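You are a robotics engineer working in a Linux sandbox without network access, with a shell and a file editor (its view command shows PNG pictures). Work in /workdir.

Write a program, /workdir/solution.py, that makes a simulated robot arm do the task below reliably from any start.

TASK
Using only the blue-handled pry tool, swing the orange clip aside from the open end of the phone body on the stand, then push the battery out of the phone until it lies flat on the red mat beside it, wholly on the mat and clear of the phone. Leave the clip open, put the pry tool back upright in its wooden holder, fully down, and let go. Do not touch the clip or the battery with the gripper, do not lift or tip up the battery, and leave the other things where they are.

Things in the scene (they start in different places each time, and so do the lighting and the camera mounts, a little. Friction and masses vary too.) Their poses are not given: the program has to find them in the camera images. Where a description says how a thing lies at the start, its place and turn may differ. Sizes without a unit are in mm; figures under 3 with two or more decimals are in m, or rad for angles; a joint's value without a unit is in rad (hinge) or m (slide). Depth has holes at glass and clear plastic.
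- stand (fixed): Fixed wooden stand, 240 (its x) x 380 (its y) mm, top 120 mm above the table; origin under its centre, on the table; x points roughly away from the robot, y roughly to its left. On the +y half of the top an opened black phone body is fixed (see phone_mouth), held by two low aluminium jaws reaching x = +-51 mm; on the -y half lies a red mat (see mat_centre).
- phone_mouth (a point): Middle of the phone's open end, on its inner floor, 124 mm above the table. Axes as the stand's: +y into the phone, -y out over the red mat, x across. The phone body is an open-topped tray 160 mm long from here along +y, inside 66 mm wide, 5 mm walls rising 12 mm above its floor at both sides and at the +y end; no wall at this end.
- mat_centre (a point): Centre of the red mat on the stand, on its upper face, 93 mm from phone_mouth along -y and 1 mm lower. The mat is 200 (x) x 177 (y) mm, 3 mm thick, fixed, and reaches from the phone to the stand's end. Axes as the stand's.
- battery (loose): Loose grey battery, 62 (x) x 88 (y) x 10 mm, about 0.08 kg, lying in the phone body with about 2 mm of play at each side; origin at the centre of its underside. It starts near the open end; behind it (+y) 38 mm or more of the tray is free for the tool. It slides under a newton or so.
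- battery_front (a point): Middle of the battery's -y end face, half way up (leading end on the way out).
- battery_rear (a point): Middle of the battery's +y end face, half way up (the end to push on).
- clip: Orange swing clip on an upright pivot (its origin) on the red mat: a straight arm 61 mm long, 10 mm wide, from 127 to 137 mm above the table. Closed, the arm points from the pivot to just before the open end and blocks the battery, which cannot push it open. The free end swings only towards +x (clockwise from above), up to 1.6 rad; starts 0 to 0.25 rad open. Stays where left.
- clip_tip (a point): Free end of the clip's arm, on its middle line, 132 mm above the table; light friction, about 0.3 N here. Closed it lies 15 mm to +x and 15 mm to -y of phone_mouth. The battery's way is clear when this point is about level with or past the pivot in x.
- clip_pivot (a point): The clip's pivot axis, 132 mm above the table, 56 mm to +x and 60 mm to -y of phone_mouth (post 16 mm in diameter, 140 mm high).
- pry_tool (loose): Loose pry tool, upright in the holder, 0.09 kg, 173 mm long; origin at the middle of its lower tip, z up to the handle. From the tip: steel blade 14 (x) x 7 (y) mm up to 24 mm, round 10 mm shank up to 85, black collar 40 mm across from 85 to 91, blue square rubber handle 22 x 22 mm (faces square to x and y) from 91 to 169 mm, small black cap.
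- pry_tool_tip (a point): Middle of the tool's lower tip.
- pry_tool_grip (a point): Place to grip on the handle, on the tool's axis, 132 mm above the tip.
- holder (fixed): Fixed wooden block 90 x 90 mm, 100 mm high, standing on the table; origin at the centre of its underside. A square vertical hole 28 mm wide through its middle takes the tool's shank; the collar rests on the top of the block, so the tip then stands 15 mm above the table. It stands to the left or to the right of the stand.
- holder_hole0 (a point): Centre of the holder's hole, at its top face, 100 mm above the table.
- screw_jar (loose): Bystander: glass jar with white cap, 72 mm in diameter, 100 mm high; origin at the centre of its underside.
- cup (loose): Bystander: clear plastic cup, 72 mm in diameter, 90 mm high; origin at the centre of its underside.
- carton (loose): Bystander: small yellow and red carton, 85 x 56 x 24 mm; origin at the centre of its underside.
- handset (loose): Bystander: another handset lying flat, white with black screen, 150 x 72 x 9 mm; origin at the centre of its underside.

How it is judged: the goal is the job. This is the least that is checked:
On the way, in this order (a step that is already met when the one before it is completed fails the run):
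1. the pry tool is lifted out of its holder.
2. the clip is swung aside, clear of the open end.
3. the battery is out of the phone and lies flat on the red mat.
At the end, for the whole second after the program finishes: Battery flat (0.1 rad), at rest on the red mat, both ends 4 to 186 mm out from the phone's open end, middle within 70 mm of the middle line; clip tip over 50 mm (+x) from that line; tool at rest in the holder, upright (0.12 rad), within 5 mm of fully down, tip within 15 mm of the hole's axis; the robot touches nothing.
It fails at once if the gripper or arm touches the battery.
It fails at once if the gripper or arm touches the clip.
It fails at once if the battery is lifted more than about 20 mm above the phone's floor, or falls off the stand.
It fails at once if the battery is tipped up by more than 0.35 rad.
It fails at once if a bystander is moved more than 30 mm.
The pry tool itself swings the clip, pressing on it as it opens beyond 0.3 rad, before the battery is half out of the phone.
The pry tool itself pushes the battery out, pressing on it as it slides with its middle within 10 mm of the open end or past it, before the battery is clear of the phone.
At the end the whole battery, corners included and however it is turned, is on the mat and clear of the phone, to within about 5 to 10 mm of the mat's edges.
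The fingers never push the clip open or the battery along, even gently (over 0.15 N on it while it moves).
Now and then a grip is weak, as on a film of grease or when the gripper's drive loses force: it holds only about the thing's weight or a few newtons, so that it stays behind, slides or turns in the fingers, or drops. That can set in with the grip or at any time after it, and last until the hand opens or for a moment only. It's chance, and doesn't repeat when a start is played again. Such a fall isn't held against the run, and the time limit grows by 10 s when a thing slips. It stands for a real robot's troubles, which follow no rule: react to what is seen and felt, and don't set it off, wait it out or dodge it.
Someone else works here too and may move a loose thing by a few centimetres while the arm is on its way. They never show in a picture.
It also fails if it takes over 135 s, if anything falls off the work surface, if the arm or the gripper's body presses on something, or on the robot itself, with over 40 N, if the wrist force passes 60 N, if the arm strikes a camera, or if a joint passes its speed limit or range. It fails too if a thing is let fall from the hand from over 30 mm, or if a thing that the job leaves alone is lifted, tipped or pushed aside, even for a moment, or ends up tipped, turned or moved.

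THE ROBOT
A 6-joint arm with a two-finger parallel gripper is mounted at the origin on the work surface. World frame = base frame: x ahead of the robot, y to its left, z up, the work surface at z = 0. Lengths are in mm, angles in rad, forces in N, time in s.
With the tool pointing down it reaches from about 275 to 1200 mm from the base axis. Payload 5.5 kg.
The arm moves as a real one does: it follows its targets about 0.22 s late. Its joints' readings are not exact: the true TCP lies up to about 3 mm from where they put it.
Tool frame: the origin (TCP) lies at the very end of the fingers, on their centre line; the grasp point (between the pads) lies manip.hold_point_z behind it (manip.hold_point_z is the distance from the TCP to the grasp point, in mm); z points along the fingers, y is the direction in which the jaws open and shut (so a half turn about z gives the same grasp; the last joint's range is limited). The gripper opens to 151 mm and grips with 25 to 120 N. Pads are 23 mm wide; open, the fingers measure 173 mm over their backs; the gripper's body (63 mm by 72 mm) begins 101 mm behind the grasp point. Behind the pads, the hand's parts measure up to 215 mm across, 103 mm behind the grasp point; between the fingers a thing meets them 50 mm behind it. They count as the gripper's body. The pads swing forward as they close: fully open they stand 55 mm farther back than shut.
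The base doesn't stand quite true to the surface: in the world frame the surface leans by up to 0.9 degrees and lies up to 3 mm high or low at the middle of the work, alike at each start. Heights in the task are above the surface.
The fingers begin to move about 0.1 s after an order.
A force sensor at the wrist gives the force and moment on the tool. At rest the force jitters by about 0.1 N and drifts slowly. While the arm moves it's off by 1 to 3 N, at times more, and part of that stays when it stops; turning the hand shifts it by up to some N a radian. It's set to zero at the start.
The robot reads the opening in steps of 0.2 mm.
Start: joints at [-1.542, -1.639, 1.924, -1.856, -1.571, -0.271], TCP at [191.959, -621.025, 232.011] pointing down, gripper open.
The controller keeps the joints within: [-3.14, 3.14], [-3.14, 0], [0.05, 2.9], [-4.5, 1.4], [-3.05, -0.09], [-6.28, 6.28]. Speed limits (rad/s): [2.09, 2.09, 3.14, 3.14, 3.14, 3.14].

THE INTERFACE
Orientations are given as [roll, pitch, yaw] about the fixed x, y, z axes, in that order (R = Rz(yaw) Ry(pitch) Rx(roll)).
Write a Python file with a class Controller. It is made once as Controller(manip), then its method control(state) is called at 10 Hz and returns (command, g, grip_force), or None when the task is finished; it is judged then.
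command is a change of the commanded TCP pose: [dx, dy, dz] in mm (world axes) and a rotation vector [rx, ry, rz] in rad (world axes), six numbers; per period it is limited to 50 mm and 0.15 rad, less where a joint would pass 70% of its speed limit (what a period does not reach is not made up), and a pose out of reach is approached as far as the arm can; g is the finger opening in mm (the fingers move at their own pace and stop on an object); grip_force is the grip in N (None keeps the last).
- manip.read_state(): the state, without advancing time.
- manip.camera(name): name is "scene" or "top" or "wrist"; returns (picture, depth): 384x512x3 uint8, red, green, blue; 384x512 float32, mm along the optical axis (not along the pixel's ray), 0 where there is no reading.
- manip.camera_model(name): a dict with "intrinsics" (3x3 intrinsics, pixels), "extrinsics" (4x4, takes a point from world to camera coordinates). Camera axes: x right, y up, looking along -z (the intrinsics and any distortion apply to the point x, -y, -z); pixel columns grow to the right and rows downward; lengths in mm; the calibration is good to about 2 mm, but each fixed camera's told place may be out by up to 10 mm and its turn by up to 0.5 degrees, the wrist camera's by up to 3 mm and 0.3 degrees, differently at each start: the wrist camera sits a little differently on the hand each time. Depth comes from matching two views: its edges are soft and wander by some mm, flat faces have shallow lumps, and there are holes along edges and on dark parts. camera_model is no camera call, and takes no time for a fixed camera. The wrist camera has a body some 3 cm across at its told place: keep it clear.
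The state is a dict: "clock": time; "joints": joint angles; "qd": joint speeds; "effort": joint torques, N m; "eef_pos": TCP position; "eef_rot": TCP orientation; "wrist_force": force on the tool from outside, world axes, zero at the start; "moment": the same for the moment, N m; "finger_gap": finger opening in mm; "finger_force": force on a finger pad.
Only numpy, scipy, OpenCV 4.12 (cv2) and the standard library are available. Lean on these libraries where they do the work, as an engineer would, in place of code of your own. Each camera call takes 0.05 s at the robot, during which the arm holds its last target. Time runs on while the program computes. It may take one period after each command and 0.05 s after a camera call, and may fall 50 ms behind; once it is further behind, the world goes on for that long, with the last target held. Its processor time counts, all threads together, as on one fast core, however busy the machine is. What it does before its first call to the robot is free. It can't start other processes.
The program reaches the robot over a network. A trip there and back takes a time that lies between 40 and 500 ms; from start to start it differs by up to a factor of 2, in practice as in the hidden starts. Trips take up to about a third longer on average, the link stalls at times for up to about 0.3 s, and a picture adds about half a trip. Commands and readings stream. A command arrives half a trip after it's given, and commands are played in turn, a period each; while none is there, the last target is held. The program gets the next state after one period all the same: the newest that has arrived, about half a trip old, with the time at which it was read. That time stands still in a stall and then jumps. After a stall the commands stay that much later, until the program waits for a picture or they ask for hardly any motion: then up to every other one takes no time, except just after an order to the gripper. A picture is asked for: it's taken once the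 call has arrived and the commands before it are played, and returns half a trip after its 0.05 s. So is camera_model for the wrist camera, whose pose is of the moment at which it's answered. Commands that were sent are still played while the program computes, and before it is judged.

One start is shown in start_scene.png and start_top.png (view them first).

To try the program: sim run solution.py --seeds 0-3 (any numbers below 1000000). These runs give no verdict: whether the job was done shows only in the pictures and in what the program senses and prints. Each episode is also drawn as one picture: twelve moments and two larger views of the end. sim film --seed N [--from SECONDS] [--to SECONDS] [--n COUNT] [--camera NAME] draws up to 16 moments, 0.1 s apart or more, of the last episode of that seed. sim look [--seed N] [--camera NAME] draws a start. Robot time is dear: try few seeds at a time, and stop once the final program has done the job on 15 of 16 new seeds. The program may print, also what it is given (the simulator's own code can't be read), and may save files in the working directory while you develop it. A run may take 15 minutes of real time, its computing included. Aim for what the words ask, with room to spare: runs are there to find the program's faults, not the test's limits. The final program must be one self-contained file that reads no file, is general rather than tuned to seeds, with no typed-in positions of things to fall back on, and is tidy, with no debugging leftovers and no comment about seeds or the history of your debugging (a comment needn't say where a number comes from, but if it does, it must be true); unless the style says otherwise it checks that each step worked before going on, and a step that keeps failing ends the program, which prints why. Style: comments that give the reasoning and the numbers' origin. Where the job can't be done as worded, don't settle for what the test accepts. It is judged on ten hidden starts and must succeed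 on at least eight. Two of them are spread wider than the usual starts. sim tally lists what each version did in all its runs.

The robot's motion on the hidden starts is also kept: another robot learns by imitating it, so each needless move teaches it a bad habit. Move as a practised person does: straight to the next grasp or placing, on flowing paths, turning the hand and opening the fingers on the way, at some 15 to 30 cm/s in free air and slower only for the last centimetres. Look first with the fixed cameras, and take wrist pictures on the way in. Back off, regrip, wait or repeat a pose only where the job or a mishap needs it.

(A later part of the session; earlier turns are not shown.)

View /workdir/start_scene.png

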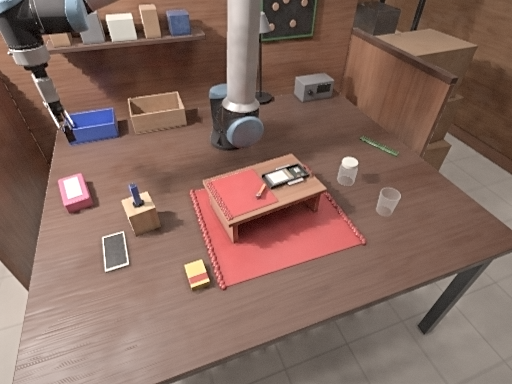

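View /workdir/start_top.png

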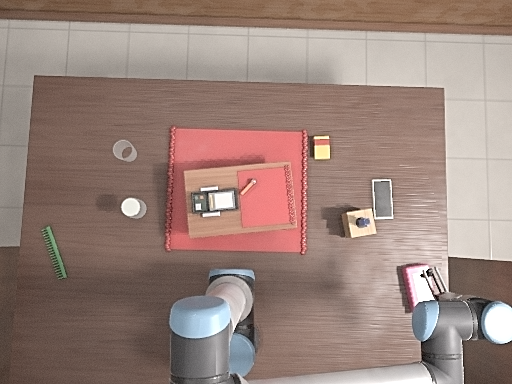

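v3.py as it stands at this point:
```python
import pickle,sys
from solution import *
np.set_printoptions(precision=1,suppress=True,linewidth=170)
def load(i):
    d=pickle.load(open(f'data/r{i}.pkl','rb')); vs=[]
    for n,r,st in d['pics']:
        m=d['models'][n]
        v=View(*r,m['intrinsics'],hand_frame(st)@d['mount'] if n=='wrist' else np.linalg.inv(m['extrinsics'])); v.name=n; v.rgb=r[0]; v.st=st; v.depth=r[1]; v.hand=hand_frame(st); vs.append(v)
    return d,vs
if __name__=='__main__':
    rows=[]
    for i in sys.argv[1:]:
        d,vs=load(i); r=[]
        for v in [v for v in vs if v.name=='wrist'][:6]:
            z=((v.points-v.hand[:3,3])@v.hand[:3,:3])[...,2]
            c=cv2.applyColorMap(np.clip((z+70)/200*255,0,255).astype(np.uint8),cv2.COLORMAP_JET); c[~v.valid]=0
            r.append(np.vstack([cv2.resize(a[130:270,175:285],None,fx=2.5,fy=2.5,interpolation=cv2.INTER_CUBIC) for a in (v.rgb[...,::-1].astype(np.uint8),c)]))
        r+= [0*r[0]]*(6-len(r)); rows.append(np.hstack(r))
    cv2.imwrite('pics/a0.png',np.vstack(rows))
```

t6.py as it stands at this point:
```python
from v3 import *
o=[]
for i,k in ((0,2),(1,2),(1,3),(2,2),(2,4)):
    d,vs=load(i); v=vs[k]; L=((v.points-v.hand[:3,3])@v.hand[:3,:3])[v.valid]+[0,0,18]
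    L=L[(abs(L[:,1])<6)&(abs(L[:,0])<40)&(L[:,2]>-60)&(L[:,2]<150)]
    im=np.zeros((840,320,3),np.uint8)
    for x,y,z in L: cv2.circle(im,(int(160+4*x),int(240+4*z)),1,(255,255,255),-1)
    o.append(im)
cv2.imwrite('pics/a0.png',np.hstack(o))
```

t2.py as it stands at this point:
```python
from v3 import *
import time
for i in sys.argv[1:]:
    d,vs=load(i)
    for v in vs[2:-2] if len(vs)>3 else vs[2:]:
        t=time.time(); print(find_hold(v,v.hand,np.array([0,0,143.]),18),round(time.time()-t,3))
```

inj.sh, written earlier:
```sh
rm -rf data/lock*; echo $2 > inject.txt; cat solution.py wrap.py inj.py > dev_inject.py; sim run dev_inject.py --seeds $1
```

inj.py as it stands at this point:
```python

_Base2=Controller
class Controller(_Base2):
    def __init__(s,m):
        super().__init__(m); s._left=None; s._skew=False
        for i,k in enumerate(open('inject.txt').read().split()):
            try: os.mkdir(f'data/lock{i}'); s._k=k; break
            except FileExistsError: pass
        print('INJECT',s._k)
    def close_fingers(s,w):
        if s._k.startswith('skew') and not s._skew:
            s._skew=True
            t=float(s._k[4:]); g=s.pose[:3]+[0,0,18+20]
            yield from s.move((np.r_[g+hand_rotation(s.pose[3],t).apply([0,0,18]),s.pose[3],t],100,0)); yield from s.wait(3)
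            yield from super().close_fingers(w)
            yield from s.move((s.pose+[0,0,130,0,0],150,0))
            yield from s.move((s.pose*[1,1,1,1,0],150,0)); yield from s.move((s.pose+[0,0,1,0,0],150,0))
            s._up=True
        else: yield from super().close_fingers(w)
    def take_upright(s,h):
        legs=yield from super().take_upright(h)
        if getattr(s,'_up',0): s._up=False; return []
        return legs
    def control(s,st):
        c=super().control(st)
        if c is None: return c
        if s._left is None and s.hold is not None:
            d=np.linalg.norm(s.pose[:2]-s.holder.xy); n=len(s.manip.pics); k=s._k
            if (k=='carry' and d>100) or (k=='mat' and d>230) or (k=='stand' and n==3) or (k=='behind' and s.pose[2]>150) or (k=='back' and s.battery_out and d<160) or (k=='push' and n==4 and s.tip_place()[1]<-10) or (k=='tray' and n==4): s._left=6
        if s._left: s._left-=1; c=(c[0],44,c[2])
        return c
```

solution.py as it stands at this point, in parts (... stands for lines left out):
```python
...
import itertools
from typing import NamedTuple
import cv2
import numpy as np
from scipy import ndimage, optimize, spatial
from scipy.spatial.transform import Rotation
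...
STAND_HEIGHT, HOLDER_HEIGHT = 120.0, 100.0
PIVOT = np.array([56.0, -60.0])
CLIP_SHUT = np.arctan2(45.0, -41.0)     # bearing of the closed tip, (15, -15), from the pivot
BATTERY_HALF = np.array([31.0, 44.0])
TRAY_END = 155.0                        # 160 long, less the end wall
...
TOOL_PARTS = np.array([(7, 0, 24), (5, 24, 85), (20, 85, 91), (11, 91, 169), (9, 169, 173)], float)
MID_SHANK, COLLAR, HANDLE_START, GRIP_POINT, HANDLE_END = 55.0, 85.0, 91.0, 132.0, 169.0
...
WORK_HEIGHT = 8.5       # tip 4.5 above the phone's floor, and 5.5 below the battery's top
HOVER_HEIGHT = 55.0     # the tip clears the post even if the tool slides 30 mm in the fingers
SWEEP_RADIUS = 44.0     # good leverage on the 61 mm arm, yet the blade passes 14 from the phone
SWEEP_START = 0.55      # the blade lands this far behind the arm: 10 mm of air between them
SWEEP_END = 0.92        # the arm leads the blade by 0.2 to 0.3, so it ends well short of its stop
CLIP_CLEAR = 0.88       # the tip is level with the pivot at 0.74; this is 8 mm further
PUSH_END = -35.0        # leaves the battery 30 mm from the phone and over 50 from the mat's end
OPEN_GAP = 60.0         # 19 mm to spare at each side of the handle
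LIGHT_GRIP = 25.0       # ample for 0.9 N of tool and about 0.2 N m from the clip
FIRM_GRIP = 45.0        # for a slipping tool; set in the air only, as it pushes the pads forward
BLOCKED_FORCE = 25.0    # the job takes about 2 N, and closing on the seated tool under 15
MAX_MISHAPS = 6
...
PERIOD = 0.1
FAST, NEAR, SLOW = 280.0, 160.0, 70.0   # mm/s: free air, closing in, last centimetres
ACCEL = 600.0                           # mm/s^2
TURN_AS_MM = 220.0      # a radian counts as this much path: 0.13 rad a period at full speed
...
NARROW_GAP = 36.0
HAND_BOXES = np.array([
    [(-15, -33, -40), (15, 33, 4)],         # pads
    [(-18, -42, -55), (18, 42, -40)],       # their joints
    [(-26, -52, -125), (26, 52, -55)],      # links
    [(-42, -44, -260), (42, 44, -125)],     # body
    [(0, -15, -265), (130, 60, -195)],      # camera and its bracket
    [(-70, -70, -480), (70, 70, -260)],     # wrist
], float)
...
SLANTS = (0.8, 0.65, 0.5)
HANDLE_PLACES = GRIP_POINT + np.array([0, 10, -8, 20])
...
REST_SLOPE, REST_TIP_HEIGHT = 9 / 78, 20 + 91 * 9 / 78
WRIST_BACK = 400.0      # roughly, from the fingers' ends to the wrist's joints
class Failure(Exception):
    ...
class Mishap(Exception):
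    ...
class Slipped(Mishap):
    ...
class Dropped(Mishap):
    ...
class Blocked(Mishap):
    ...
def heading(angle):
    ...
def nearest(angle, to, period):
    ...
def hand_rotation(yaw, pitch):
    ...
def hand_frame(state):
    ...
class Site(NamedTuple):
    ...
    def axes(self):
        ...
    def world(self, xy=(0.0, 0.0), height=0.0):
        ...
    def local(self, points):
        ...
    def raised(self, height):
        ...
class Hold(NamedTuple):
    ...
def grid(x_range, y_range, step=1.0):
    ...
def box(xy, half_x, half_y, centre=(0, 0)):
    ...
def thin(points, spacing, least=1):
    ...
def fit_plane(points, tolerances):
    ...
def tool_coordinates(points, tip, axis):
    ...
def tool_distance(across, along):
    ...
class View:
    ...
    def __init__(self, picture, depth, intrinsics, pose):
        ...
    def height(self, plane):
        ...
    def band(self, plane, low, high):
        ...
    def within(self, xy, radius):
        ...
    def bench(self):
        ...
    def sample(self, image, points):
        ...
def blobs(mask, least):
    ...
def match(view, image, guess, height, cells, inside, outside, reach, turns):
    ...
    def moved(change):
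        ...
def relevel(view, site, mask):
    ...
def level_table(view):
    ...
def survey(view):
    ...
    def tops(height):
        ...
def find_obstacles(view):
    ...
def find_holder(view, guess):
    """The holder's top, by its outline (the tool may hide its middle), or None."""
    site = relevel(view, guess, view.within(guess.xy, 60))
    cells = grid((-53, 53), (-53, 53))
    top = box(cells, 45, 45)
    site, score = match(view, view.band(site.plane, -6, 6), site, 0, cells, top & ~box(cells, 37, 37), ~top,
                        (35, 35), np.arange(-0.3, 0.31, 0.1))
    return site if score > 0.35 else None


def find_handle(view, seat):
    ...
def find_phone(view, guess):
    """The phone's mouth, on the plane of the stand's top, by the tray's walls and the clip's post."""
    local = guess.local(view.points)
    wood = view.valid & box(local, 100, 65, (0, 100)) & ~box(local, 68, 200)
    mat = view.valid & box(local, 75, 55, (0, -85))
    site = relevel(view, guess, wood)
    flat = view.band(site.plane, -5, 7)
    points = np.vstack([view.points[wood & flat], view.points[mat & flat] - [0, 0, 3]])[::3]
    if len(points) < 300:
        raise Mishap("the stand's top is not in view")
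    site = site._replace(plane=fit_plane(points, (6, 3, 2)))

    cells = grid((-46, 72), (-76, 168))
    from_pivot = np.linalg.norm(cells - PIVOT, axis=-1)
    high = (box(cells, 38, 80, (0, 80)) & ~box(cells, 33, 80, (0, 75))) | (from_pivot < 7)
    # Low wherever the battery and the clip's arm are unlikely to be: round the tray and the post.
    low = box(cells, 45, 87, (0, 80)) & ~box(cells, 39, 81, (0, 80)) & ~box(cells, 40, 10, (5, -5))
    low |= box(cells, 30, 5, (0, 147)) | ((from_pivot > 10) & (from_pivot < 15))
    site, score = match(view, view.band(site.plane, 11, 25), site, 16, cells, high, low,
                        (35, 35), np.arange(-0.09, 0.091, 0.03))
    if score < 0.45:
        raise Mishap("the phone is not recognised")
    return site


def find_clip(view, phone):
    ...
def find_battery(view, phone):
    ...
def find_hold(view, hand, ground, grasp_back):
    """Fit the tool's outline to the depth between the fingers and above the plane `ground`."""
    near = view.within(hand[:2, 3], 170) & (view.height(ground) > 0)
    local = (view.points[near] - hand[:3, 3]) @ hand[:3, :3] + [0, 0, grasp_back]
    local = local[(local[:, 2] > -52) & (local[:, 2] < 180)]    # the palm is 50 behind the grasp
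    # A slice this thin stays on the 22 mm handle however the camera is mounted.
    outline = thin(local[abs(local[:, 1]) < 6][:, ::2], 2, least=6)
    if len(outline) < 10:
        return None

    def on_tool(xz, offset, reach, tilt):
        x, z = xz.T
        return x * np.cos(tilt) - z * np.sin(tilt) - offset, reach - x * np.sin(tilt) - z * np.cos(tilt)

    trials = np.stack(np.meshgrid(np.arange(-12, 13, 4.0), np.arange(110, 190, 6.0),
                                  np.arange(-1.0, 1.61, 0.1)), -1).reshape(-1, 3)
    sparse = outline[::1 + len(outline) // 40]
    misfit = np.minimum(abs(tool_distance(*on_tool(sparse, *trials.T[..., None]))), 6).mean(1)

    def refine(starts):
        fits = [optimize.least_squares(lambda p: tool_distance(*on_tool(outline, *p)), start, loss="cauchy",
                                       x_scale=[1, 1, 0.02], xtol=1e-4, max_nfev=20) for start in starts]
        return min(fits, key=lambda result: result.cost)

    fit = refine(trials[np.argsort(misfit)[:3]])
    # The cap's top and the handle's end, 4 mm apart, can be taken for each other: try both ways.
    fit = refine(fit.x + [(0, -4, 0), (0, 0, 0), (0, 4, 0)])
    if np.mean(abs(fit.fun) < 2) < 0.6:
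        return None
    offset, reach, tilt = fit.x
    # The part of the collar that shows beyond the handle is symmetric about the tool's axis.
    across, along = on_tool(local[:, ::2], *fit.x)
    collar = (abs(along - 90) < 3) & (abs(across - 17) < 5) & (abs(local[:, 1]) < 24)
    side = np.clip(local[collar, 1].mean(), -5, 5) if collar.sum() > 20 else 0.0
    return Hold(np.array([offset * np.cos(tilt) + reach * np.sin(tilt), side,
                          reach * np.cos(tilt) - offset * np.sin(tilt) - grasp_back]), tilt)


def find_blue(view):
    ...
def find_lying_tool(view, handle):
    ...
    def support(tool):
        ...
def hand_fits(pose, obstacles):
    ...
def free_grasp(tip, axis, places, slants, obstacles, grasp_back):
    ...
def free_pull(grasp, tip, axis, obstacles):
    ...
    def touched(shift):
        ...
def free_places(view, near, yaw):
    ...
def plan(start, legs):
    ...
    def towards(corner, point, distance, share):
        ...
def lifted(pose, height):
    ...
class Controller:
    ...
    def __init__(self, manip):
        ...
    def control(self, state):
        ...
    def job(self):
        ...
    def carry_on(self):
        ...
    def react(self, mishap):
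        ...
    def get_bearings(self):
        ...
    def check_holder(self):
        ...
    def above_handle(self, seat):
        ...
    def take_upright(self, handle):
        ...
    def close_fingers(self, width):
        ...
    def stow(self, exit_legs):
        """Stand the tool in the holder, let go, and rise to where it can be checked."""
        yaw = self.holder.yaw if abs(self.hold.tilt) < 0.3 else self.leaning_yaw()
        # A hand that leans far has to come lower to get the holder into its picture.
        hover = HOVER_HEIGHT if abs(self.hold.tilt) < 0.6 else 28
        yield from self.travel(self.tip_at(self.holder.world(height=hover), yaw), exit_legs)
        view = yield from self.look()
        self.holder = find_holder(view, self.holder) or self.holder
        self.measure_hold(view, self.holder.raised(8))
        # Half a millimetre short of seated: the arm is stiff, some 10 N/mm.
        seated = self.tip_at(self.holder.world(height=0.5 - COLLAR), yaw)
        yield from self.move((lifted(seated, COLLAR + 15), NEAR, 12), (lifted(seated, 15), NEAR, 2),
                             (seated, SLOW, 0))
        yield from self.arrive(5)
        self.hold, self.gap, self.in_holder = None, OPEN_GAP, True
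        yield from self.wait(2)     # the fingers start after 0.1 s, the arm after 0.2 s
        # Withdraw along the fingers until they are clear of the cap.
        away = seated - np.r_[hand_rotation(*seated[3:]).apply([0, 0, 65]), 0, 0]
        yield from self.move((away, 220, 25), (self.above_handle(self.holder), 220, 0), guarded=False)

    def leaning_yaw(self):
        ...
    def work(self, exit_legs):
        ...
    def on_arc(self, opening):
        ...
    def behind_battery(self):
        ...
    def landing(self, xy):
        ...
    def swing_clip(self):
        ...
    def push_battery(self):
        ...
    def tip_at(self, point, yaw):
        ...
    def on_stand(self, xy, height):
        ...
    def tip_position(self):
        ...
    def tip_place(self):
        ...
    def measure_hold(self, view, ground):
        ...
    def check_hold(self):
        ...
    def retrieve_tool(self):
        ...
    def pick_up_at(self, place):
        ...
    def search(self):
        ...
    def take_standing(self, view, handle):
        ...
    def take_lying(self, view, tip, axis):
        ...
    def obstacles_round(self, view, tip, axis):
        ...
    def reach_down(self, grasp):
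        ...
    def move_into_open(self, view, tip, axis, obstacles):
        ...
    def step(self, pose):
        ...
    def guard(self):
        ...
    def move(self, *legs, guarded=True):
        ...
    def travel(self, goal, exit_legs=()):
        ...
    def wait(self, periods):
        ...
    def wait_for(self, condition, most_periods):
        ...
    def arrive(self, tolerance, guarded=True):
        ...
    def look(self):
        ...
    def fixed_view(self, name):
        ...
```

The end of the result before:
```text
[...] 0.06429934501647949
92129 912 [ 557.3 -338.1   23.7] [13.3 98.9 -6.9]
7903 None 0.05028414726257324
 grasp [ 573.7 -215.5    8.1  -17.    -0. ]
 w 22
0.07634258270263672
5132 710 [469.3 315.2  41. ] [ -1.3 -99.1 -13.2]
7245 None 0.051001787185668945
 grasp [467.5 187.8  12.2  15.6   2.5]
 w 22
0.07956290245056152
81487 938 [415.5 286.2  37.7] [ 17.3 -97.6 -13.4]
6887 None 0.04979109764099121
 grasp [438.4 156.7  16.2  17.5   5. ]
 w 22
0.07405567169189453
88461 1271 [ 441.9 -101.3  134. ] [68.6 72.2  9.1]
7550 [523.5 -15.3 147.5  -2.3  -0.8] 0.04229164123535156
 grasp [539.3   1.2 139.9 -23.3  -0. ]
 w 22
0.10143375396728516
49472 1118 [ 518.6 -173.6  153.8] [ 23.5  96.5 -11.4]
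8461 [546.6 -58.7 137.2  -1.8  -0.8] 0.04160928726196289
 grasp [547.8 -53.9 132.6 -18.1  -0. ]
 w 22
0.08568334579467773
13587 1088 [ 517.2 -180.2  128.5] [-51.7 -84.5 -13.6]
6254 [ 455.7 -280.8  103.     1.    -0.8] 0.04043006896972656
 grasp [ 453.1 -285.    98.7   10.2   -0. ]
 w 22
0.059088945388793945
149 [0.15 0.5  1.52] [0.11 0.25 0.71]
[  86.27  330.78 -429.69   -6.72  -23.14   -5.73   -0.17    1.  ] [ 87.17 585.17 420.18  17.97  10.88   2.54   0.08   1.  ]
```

```bash
cd /workdir; sed -i 's/(35, 35), np.arange/(45, 45), np.arange/; s/75) - (end + 4)) > 4:   # the cap.s top/75) - (end + 3)) > 4:   # on the cap, 4 high/' solution.py; python3 - <<'E'
from v3 import *
import glob
class M: hold_point_z=18
d,vs=load(94735); v=vs[-1]; h=find_blue(v); tip,axis=find_lying_tool(v,h)
c=Controller(M); c.state=v.st; c.overview=vs[0]; ob=c.obstacles_round(v,tip,axis)
yaw=np.arctan2(-axis[1],-axis[0])
for place in (35,55,132,152,162):
  for sl in (-.25,0,.25):
    R=hand_rotation(yaw,-sl); p=tip+place*axis+[0,0,11]+R.apply([0,0,18]); o=[]
    for drop in (0,20,45,70,100):
        L=R.inv().apply(ob-[0,0,drop]-p)[:,None]; o.append(((L>HAND_BOXES[:,0])&(L<HAND_BOXES[:,1])).all(-1).sum(0))
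    print(place,sl,np.max(o,0))
E=[]
for i in (78150,51318,46608,72992,36949,19847,13587,5945,13764,88461,49472,94735):
    d,vs=load(i); st,h=survey(vs[0]); k=3 if i==36949 else 2; p=find_phone(vs[k],st); E.append([*st.local(p.xy),(p.yaw-st.yaw)*100,p.world()[2]-st.world()[2]])
print(np.array(E).T)
E
```

```text
35 -0.25 [ 53   4 124   0   0   0]
35 0 [ 48   3 134   0   0   0]
35 0.25 [ 51   6 122   0   0   0]
55 -0.25 [ 27  19 136   0   0   0]
55 0 [ 29   3 109   0   0   0]
55 0.25 [32  6 91  0  0  0]
132 -0.25 [25  0  7  0  0  0]
132 0 [31  0  8  0  0  0]
132 0.25 [30  0 63 40  0  0]
152 -0.25 [14  0 17  0  0  0]
152 0 [ 6  3 48  0  0  0]
152 0.25 [ 22  13 132  59   0   0]
162 -0.25 [23  3 36  0  0  0]
162 0 [10 19 87  0  0  0]
162 0.25 [ 22  41 163  62   0   0]
[[-6.5  6.1  8.4  4.7 -2.6 -5.6  2.3 14.3  3.2 -7.3  2.3 18.7]
 [ 2.4 21.2  4.9  5.6  9.9  1.1  2.7  5.9 -2.8 -5.   8.1  3.1]
 [-0.1 -1.5 -0.2 -0.5 -0.1 -0.7  0.1 -0.3 -2.9 -0.2 -0.4 -0.9]
 [-2.8  0.7 -3.9 -4.6 -1.5  0.6 -3.2 -2.6  0.  -0.3  2.2 -1.7]]
```

```bash
cd /workdir; sed -i "s/or (k=='tray' and n==4): s._left=6/or (k=='upright' and n==5): s._left=11/" inj.py; bash inj.sh 16 carry; bash inj.sh 18 upright; sed -n 1,125p solution.py
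```

```text
seed 16: ran (64.56 s, 0.84 s of it while the program computed)
  peaks (forces smoothed over 0.04 s; joint_speed as a share of its limit): {'wrist_N': 16.68, 'joint_speed': 0.48}
  printed:
    INJECT carry
    At 8.5 s: the tool has slipped (tip 18 mm off, tilt -0.02)
    At 8.5 s: the tool has left the fingers
    At 42.1 s: the tool has left the fingers
    Done: clip open, battery on the mat, tool in its holder.
    saved r23520 clip 1.10 bat [[28.0, -39.0], [25.0, -127.0], [-37.0, -124.0], [-34.0, -36.0]]
    [0.71, 0.35, 0.85, 0.74, 0.36, 0.77, 0.34, 0.84, 0.94, 0.69, 0.94, 0.86, 0.89, 0.62, 0.72, 0.38]
    [([-3.8, 0.0, 131.2], -0.018), ([89.3, 0.8, 79.2], 0.857), ([-1.9, 0.8, 114.1], -0.01), ([-1.9, 0.4, 114.1], -0.007), ([-1.4, 0.7, 114.2], -0.004), ([-2.7, 0.1, 114.2], -0.013)]
seed 16 drawn, picture: /workdir/pics/film_27_16.png
1 run
seed 18: stopped at 53.34 s: the force at the wrist passed 60 N (53.34 s, 0.78 s of it while the program computed)
  peaks (forces smoothed over 0.04 s; joint_speed as a share of its limit): {'wrist_N': 60.7, 'joint_speed': 0.58}
  printed:
    INJECT upright
    At 22.6 s: the tool has left the fingers
    At 50.0 s: the tool is not recognised in the fingers
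seed 18 drawn, picture: /workdir/pics/film_28_18.png
1 run
"""Swing a phone's clip aside and push its battery onto the mat, using the pry tool.

The top camera finds the stand and the holder to a centimetre or two.  Every contact is then
aimed from a wrist picture taken just above it.  Such a picture shows the tool in the fingers
as well as its target, so the errors of the camera's mount and of the joints largely cancel;
it also shows whether the previous step worked and whether the tool has slipped.

Lengths are in mm, angles in rad, forces in N.  A hand pose is [x, y, z, yaw, pitch]: pitch is
about the jaws' axis, the one way the tool can turn between the pads, and is 0 pointing down.
"""
import itertools
from typing import NamedTuple

import cv2
import numpy as np
from scipy import ndimage, optimize, spatial
from scipy.spatial.transform import Rotation

# ---- Geometry from the task.  Places on the stand are measured from the phone's mouth, and
# ---- heights from the stand's top: mat 3, phone floor 4, battery 4..14, clip 7..17, post 20.
STAND_HEIGHT, HOLDER_HEIGHT = 120.0, 100.0
PIVOT = np.array([56.0, -60.0])
CLIP_SHUT = np.arctan2(45.0, -41.0)     # bearing of the closed tip, (15, -15), from the pivot
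BATTERY_HALF = np.array([31.0, 44.0])
TRAY_END = 155.0                        # 160 long, less the end wall
# Blade, shank, collar, handle and cap: half width, and start and end measured from the tip.
TOOL_PARTS = np.array([(7, 0, 24), (5, 24, 85), (20, 85, 91), (11, 91, 169), (9, 169, 173)], float)
MID_SHANK, COLLAR, HANDLE_START, GRIP_POINT, HANDLE_END = 55.0, 85.0, 91.0, 132.0, 169.0

# ---- How the job is done.
WORK_HEIGHT = 8.5       # tip 4.5 above the phone's floor, and 5.5 below the battery's top
HOVER_HEIGHT = 55.0     # the tip clears the post even if the tool slides 30 mm in the fingers
SWEEP_RADIUS = 44.0     # good leverage on the 61 mm arm, yet the blade passes 14 from the phone
SWEEP_START = 0.55      # the blade lands this far behind the arm: 10 mm of air between them
SWEEP_END = 0.92        # the arm leads the blade by 0.2 to 0.3, so it ends well short of its stop
CLIP_CLEAR = 0.88       # the tip is level with the pivot at 0.74; this is 8 mm further
PUSH_END = -35.0        # leaves the battery 30 mm from the phone and over 50 from the mat's end
OPEN_GAP = 60.0         # 19 mm to spare at each side of the handle
LIGHT_GRIP = 25.0       # ample for 0.9 N of tool and about 0.2 N m from the clip
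FIRM_GRIP = 45.0        # for a slipping tool; set in the air only, as it pushes the pads forward
BLOCKED_FORCE = 25.0    # the job takes about 2 N, and closing on the seated tool under 15
MAX_MISHAPS = 6

# ---- Motion.
PERIOD = 0.1
FAST, NEAR, SLOW = 280.0, 160.0, 70.0   # mm/s: free air, closing in, last centimetres
ACCEL = 600.0                           # mm/s^2
TURN_AS_MM = 220.0      # a radian counts as this much path: 0.13 rad a period at full speed

# Boxes round the hand in its own frame (low corner, high corner), with the fingers at
# NARROW_GAP.  Fingers and links were measured in the wrist camera's depth; above them
# the sizes are generous guesses.  All have about 4 mm or more to spare.
NARROW_GAP = 36.0
HAND_BOXES = np.array([
    [(-15, -33, -40), (15, 33, 4)],         # pads
    [(-18, -42, -55), (18, 42, -40)],       # their joints
    [(-26, -52, -125), (26, 52, -55)],      # links
    [(-42, -44, -260), (42, 44, -125)],     # body
    [(0, -15, -265), (130, 60, -195)],      # camera and its bracket
    [(-70, -70, -480), (70, 70, -260)],     # wrist
], float)
# The more the fingers slant towards a lying tool's tip, the less the hand must lean to stand it up.
SLANTS = (0.8, 0.65, 0.5)
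HANDLE_PLACES = GRIP_POINT + np.array([0, 10, -8, 20])
# On a table the tool rests on its collar (radius 20) and its handle's end (11), 78 apart.
REST_SLOPE, REST_TIP_HEIGHT = 9 / 78, 20 + 91 * 9 / 78
WRIST_BACK = 400.0      # roughly, from the fingers' ends to the wrist's joints


class Failure(Exception):
    """The job cannot go on."""


class Mishap(Exception):
    """A step did not work; the job is taken up again from what is seen next."""


class Slipped(Mishap):
    """The tool is still in the fingers, but not held as it was taken."""


class Dropped(Mishap):
    """The tool is not in the fingers."""


class Blocked(Mishap):
    """The hand or the tool presses on something."""


# ======================================================================== geometry

def heading(angle):
    return np.array([np.cos(angle), np.sin(angle)])


def nearest(angle, to, period):
    """The equivalent of an angle, given its symmetry, that is closest to another."""
    return to + (angle - to + period / 2) % period - period / 2


def hand_rotation(yaw, pitch):
    return Rotation.from_euler("xyz", [np.pi, pitch, yaw])


def hand_frame(state):
    frame = np.eye(4)
    frame[:3, :3] = Rotation.from_euler("xyz", state["eef_rot"]).as_matrix()
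    frame[:3, 3] = state["eef_pos"]
    return frame


class Site(NamedTuple):
    """A place and a turn on a nearly level plane z = a x + b y + c."""
    xy: np.ndarray
    yaw: float
    plane: np.ndarray

    def axes(self):
        return np.array([heading(self.yaw), heading(self.yaw + np.pi / 2)])

    def world(self, xy=(0.0, 0.0), height=0.0):
        xy = np.asarray(xy) @ self.axes() + self.xy
        z = xy @ self.plane[:2] + self.plane[2] + height
        return np.concatenate([xy, np.asarray(z)[..., None]], -1)
```

View /workdir/pics/film_28_18.png

```bash
cd /workdir; sim film --seed 18 --from 38 --to 53.3 --n 16 --camera wrist; python3 - <<'E'
from v3 import *
d,vs=load(23520)
for st,p,g,n in d['log']:
    if 39.5<st['clock']<43: print(round(st['clock'],2),st['eef_pos'],p[:3],st['wrist_force'],round(st['finger_gap'],1),round(st['finger_force'],1),g,n)
E
ls -t pics | head -3
```

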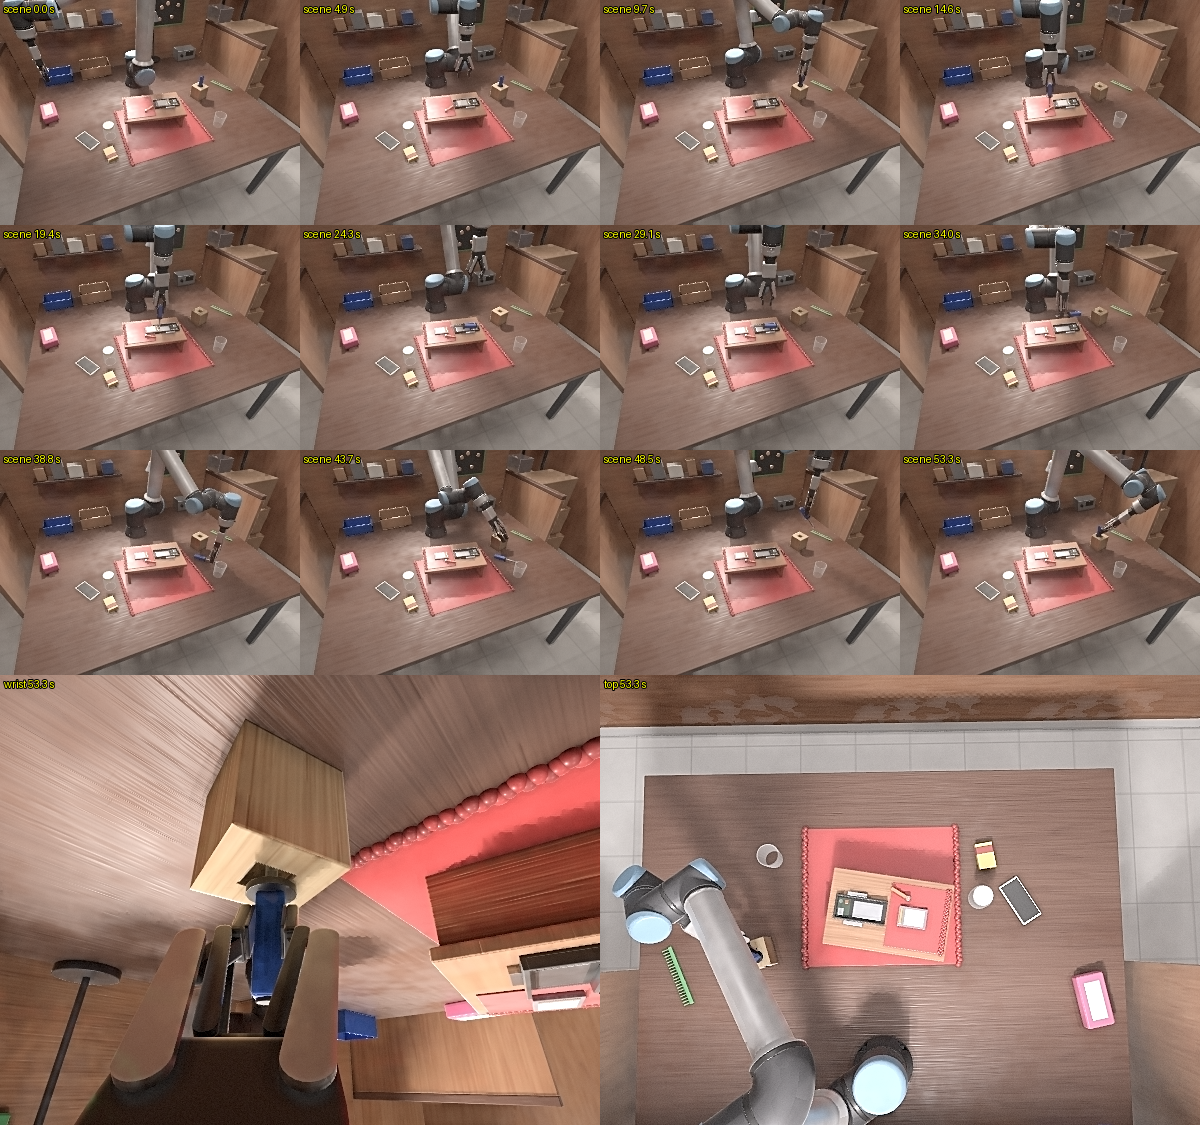

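```text
picture: /workdir/pics/part_1_18.png
39.55 [ 530.6 -368.9  221.1] [ 531.  -369.4  195.4] [-0.   0.   0.3] 59.9 0.0 60.0 8
39.66 [ 530.7 -368.9  219.5] [ 531.1 -369.5  183.9] [0.2 0.3 0.3] 59.9 0.0 60.0 8
39.75 [ 530.7 -369.   216.8] [ 531.1 -369.5  168.9] [0.3 0.2 0.1] 59.9 0.0 60.0 8
39.85 [ 530.8 -369.1  212.7] [ 531.1 -369.5  153.6] [ 0.   0.4 -0.2] 59.9 0.0 60.0 8
39.9 [ 530.8 -369.1  210.3] [ 531.1 -369.5  141.8] [-0.  -0.  -0.1] 59.9 0.0 60.0 8
40.05 [ 531.  -369.4  202.1] [ 531.1 -369.5  134.5] [ 0.2 -0.3 -0.1] 59.9 0.0 60.0 8
40.15 [ 531.2 -369.6  194.1] [ 531.1 -369.5  128. ] [ 0.1 -0.1  0.4] 59.9 0.0 60.0 8
40.25 [ 531.2 -369.6  183.4] [ 531.1 -369.5  125.3] [ 0.3  0.4 -0.2] 59.9 0.0 60.0 8
40.34 [ 531.2 -369.7  173.7] [ 531.1 -369.5  125.3] [0.5 0.2 0.3] 59.9 0.0 0.0 8
40.46 [ 531.2 -369.7  159.8] [ 531.1 -369.5  125.3] [ 0.6 -0.1  0.3] 59.9 0.0 0.0 8
40.55 [ 531.2 -369.7  149.6] [ 531.1 -369.5  125.3] [ 0.9  0.1 -0.6] 59.9 0.0 0.0 8
40.66 [ 531.1 -369.6  139.7] [ 531.1 -369.5  125.3] [ 0.6  0.4 -0.1] 59.9 0.0 0.0 8
40.76 [ 531.  -369.5  132.8] [ 531.1 -369.5  125.3] [ 0.2 -0.1 -0.3] 59.9 0.0 0.0 8
40.86 [ 531.  -369.5  128.7] [ 531.1 -369.5  125.3] [-0.1 -0.1 -0.7] 51.1 0.0 0.0 8
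40.96 [ 531.  -369.5  126.7] [ 531.1 -369.5  125.3] [ 0.3 -0.1 -0.3] 34.9 0.0 0.0 8
41.06 [ 531.1 -369.6  126.1] [ 531.1 -369.5  128.1] [ 2.3 -2.6  3.6] 21.3 25.1 0.0 8
41.16 [ 531.3 -369.9  126.1] [ 531.1 -369.5  136.4] [-1.2  1.3  8.3] 21.3 26.1 0.0 8
41.26 [ 531.3 -369.8  125.8] [ 531.1 -369.5  150.3] [ 0.1 -0.2  2.6] 21.3 25.7 0.0 8
41.35 [ 531.2 -369.6  125.5] [ 531.1 -369.5  169.6] [0.1 0.1 0.2] 21.9 2.5 0.0 8
41.46 [ 531.1 -369.5  125.3] [ 531.1 -369.5  190.8] [ 0.1 -0.1  0. ] 21.9 2.1 0.0 8
41.55 [ 531.  -369.5  125.8] [ 531.1 -369.5  211.9] [-0.1  0.1 -0.4] 21.9 2.1 0.0 8
41.66 [ 531.  -369.4  128.8] [ 531.1 -369.5  233.1] [ 0.1  0.2 -1.1] 21.9 2.1 0.0 8
41.75 [ 530.9 -369.4  134.8] [ 531.6 -366.   254.1] [ 0.1 -0.3 -1.2] 21.9 2.1 0.0 8
41.86 [ 531.  -369.5  147.1] [ 533.  -356.8  269.2] [-0.2  0.  -1.2] 21.9 1.8 0.0 8
41.96 [ 531.2 -369.7  163.2] [ 535.4 -341.7  278.4] [ 0.2 -0.1  0.2] 21.9 1.3 0.0 8
42.05 [ 531.3 -369.9  180.4] [ 538.8 -319.8  281.5] [-0.2 -0.4  1. ] 21.3 0.0 0.0 8
42.15 [ 531.5 -370.   200.5] [ 538.4 -321.5  281.5] [0.3 0.4 0.2] 0.4 0.0 60.0 8
42.25 [ 531.7 -369.3  221.2] [ 537.5 -326.4  281.4] [-0.1  0.1 -0.3] 0.0 0.0 60.0 8
42.36 [ 532.3 -365.9  242.5] [ 535.8 -334.6  280.5] [0.5 0.  1.1] 0.0 0.0 60.0 8
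42.46 [ 533.5 -358.1  258.7] [ 533.6 -345.9  277.7] [-0.2 -1.8  0.1] 0.0 0.0 60.0 8
42.56 [ 535.5 -345.1  270.1] [ 531.2 -358.   270.5] [0.5 0.8 0.5] -0.0 0.0 60.0 8
42.66 [ 537.3 -332.8  276.5] [ 529.8 -365.2  259.7] [0.2 1.  1.6] 9.0 0.0 60.0 8
42.76 [ 537.8 -327.6  279.4] [ 529.3 -367.6  245.6] [0.4 1.4 0.6] 25.0 0.0 60.0 8
42.85 [ 537.4 -328.2  280.4] [ 529.3 -367.6  232.1] [-0.2  1.  -0.1] 39.6 0.0 60.0 8
42.96 [ 536.2 -333.9  280. ] [ 529.3 -367.6  224. ] [0.7 0.  0.6] 57.0 0.0 60.0 8
part_1_18.png
film_28_18.png
film_27_16.png
```

View /workdir/pics/part_1_18.png

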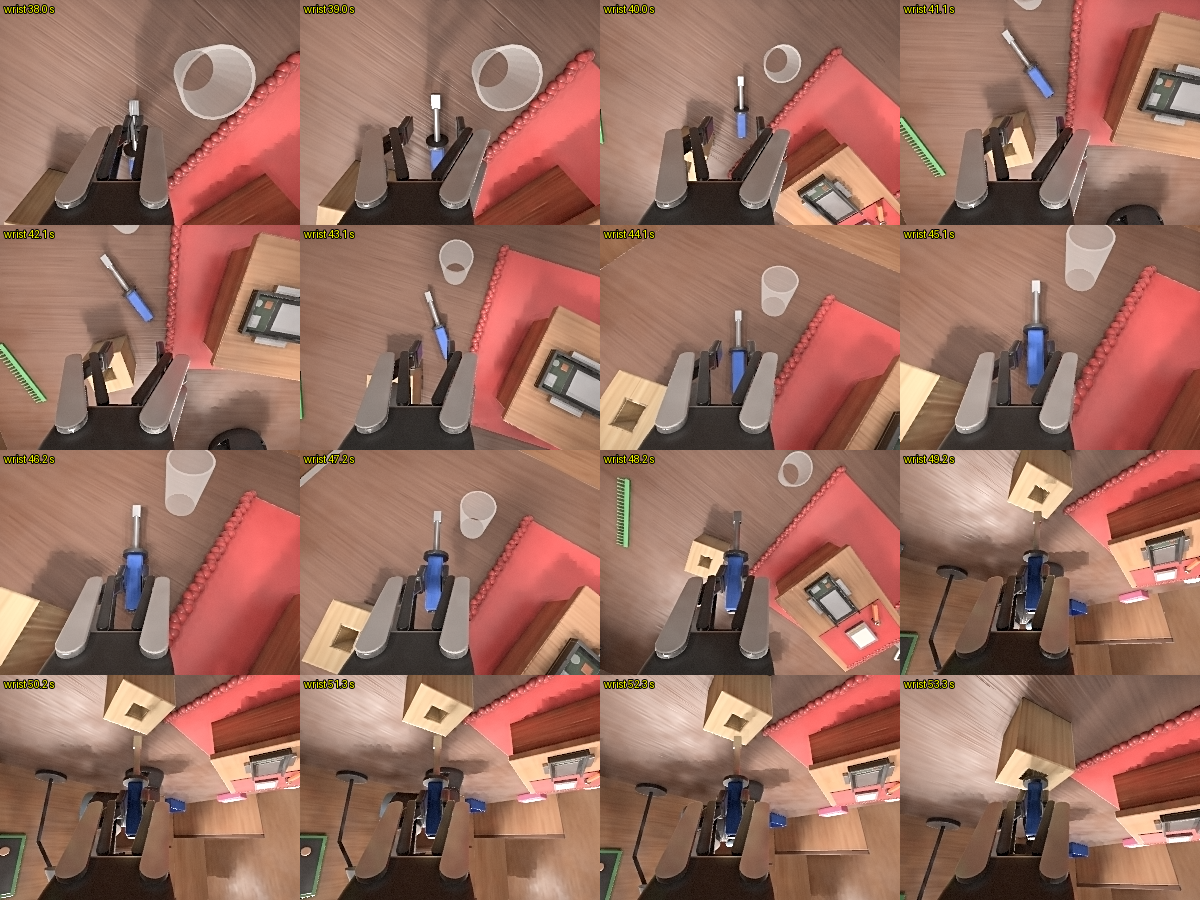

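```bash
cd /workdir; cat > t6.py <<'E'
from v3 import *
import solution as S
o=[]
for i in (13587,39365,88461,49472,34621,23520):
    d,vs=load(i); h=survey(vs[0])[1]
    for v in vs[1:]:
        if v.name=='wrist' and abs(v.st['eef_rot'][1])>.5 and v.st['finger_gap']<30: break
    h=find_holder(v,h) or h; g=h.raised(8).plane
    near=v.within(v.hand[:2,3],170)&(v.height(g)>0)
    L=((v.points-v.hand[:3,3])@v.hand[:3,:3])[near]+[0,0,18]; L=L[(abs(L[:,1])<6)&(L[:,2]>-52)&(L[:,2]<180)]
    T=thin(L[:,::2],2,6); H=find_hold(v,v.hand,g,18)
    im=np.zeros((560,640,3),np.uint8); P=lambda x,z:(int(230+3*x),int(170+3*z))
    for x,y,z in L: cv2.circle(im,P(x,z),0,(160,160,160),-1)
    for x,z in T: cv2.circle(im,P(x,z),2,(0,255,255),-1)
    t=H.tilt; a=-np.array([np.sin(t),np.cos(t)]); u=np.array([np.cos(t),-np.sin(t)]); tip=H.tip[::2]+[0,18]
    for hw,lo,hi in TOOL_PARTS: cv2.polylines(im,[np.array([P(*(tip+a*p+u*q)) for p,q in((lo,hw),(hi,hw),(hi,-hw),(lo,-hw))])],True,(0,0,255))
    print(H,len(T),np.mean(abs(tool_distance((T-tip)@u,(T-tip)@a))<2)); o.append(im)
cv2.imwrite('pics/a0.png',np.vstack([np.hstack(o[:3]),np.hstack(o[3:])]))
E
python3 t6.py
```

View /workdir/pics/a0.png

```text
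Hold(tip=array([100.6,  -1.1,  68.6]), tilt=np.float64(0.9027720196244583)) 127 0.889763779527559
Hold(tip=array([95.6,  2.3, 71.6]), tilt=np.float64(0.8816071089106946)) 125 0.912
Hold(tip=array([76.6,  2.5, 92.9]), tilt=np.float64(0.7065366846811101)) 103 1.0
Hold(tip=array([89.9, -1.7, 72.9]), tilt=np.float64(0.8649945936975695)) 116 0.9396551724137931
Hold(tip=array([88.5,  0.9, 71.8]), tilt=np.float64(0.8714979625101239)) 118 0.9830508474576272
Hold(tip=array([89.3,  0.8, 79.2]), tilt=np.float64(0.8571458593652772)) 121 0.8925619834710744
```

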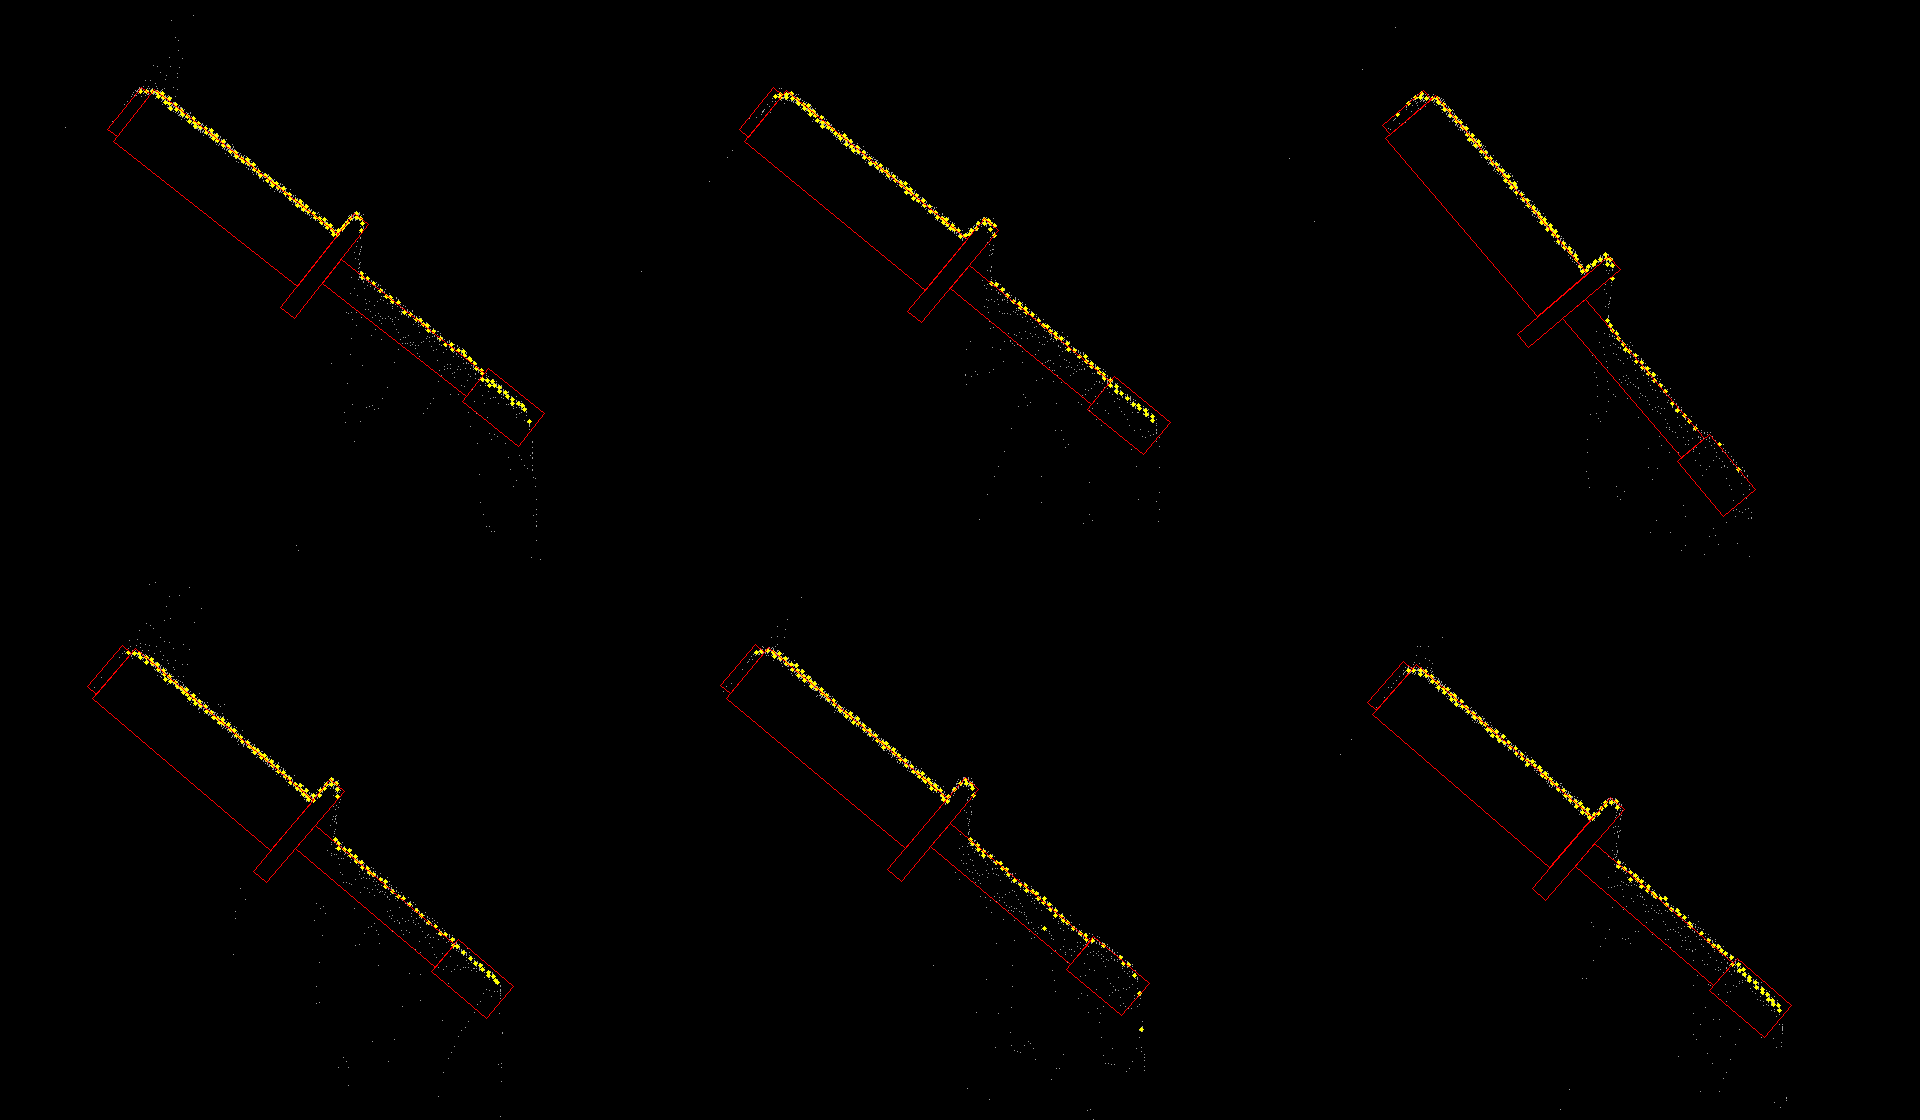

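```bash
cd /workdir; python3 - <<'E'
s=open('solution.py').read()
def rep(a,b):
    global s
    assert s.count(a)==1,a
    s=s.replace(a,b)
rep("np.arange(-12, 13, 4.0), np.arange(110, 190, 6.0)","np.arange(-24, 17, 4.0), np.arange(110, 190, 6.0)")
rep("if np.mean(abs(fit.fun) < 2) < 0.6:","if np.mean(abs(fit.fun) < 2) < 0.75:        # a true fit has about nine points in ten this close")
rep('''        # Half a millimetre short of seated: the arm is stiff, some 10 N/mm.
        seated = self.tip_at(self.holder.world(height=0.5 - COLLAR), yaw)
''','''        # The arm is stiff, some 10 N/mm, so stop just short of seated; sooner if the hold is doubtful.
        short = 8.0 if self.regrip else 0.5
        seated = self.tip_at(self.holder.world(height=short - COLLAR), yaw)
''')
open('solution.py','w').write(s)
E
python3 t6.py; python3 t2.py 36949 78150 | cut -c1-90; bash inj.sh 18 upright
```

```text
Hold(tip=array([100.6,  -1.1,  68.6]), tilt=np.float64(0.9027720196244583)) 127 0.889763779527559
Hold(tip=array([95.6,  2.3, 71.6]), tilt=np.float64(0.8816071089106946)) 125 0.912
Hold(tip=array([76.6,  2.5, 92.9]), tilt=np.float64(0.7065366846811101)) 103 1.0
Hold(tip=array([89.9, -1.7, 72.9]), tilt=np.float64(0.8649945936975695)) 116 0.9396551724137931
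Hold(tip=array([88.5,  0.9, 71.8]), tilt=np.float64(0.8714979625101239)) 118 0.9830508474576272
Hold(tip=array([89.2,  0.8, 79.2]), tilt=np.float64(0.8571197541880792)) 121 0.8925619834710744
Hold(tip=array([ 16.5,   0. , 124.2]), tilt=np.float64(0.018795467560952645)) 0.035
Hold(tip=array([ -3.6,   0.2, 114. ]), tilt=np.float64(-0.012508070535544594)) 0.046
Hold(tip=array([ -2.7,   0.4, 114. ]), tilt=np.float64(-0.006613652629605999)) 0.042
Hold(tip=array([ -3.6,   0.2, 114. ]), tilt=np.float64(-0.013336084083611236)) 0.041
Hold(tip=array([ -0.2,   1.4, 115.3]), tilt=np.float64(0.007283630680220523)) 0.037
Hold(tip=array([  0.4,   0.4, 115.5]), tilt=np.float64(0.011075391897524252)) 0.034
Hold(tip=array([ -0.1,   0.7, 115.5]), tilt=np.float64(0.008327402976792993)) 0.042
seed 18: ran (42.53 s, 0.64 s of it while the program computed)
  peaks (forces smoothed over 0.04 s; joint_speed as a share of its limit): {'wrist_N': 10.2, 'joint_speed': 0.38}
  printed:
    INJECT upright
    At 22.6 s: the tool has left the fingers
    Done: clip open, battery on the mat, tool in its holder.
    saved r89561 clip 1.12 bat [[32.0, -40.0], [32.0, -128.0], [-30.0, -128.0], [-30.0, -40.0]]
    [0.65, 0.37, 0.79, 0.94, 0.66, 0.95, 0.82, 0.87, 0.31, 0.76, 0.93, 0.62, 0.67, 0.36]
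    [([0.8, 1.2, 121.6], 0.023), ([1.8, 1.5, 121.7], 0.029), ([1.0, 1.4, 121.8], 0.025), ([-0.2, 1.5, 122.3], 0.009), ([-0.8, 2.0, 122.4], 0.004)]
seed 18 drawn, picture: /workdir/pics/film_29_18.png
1 run
```

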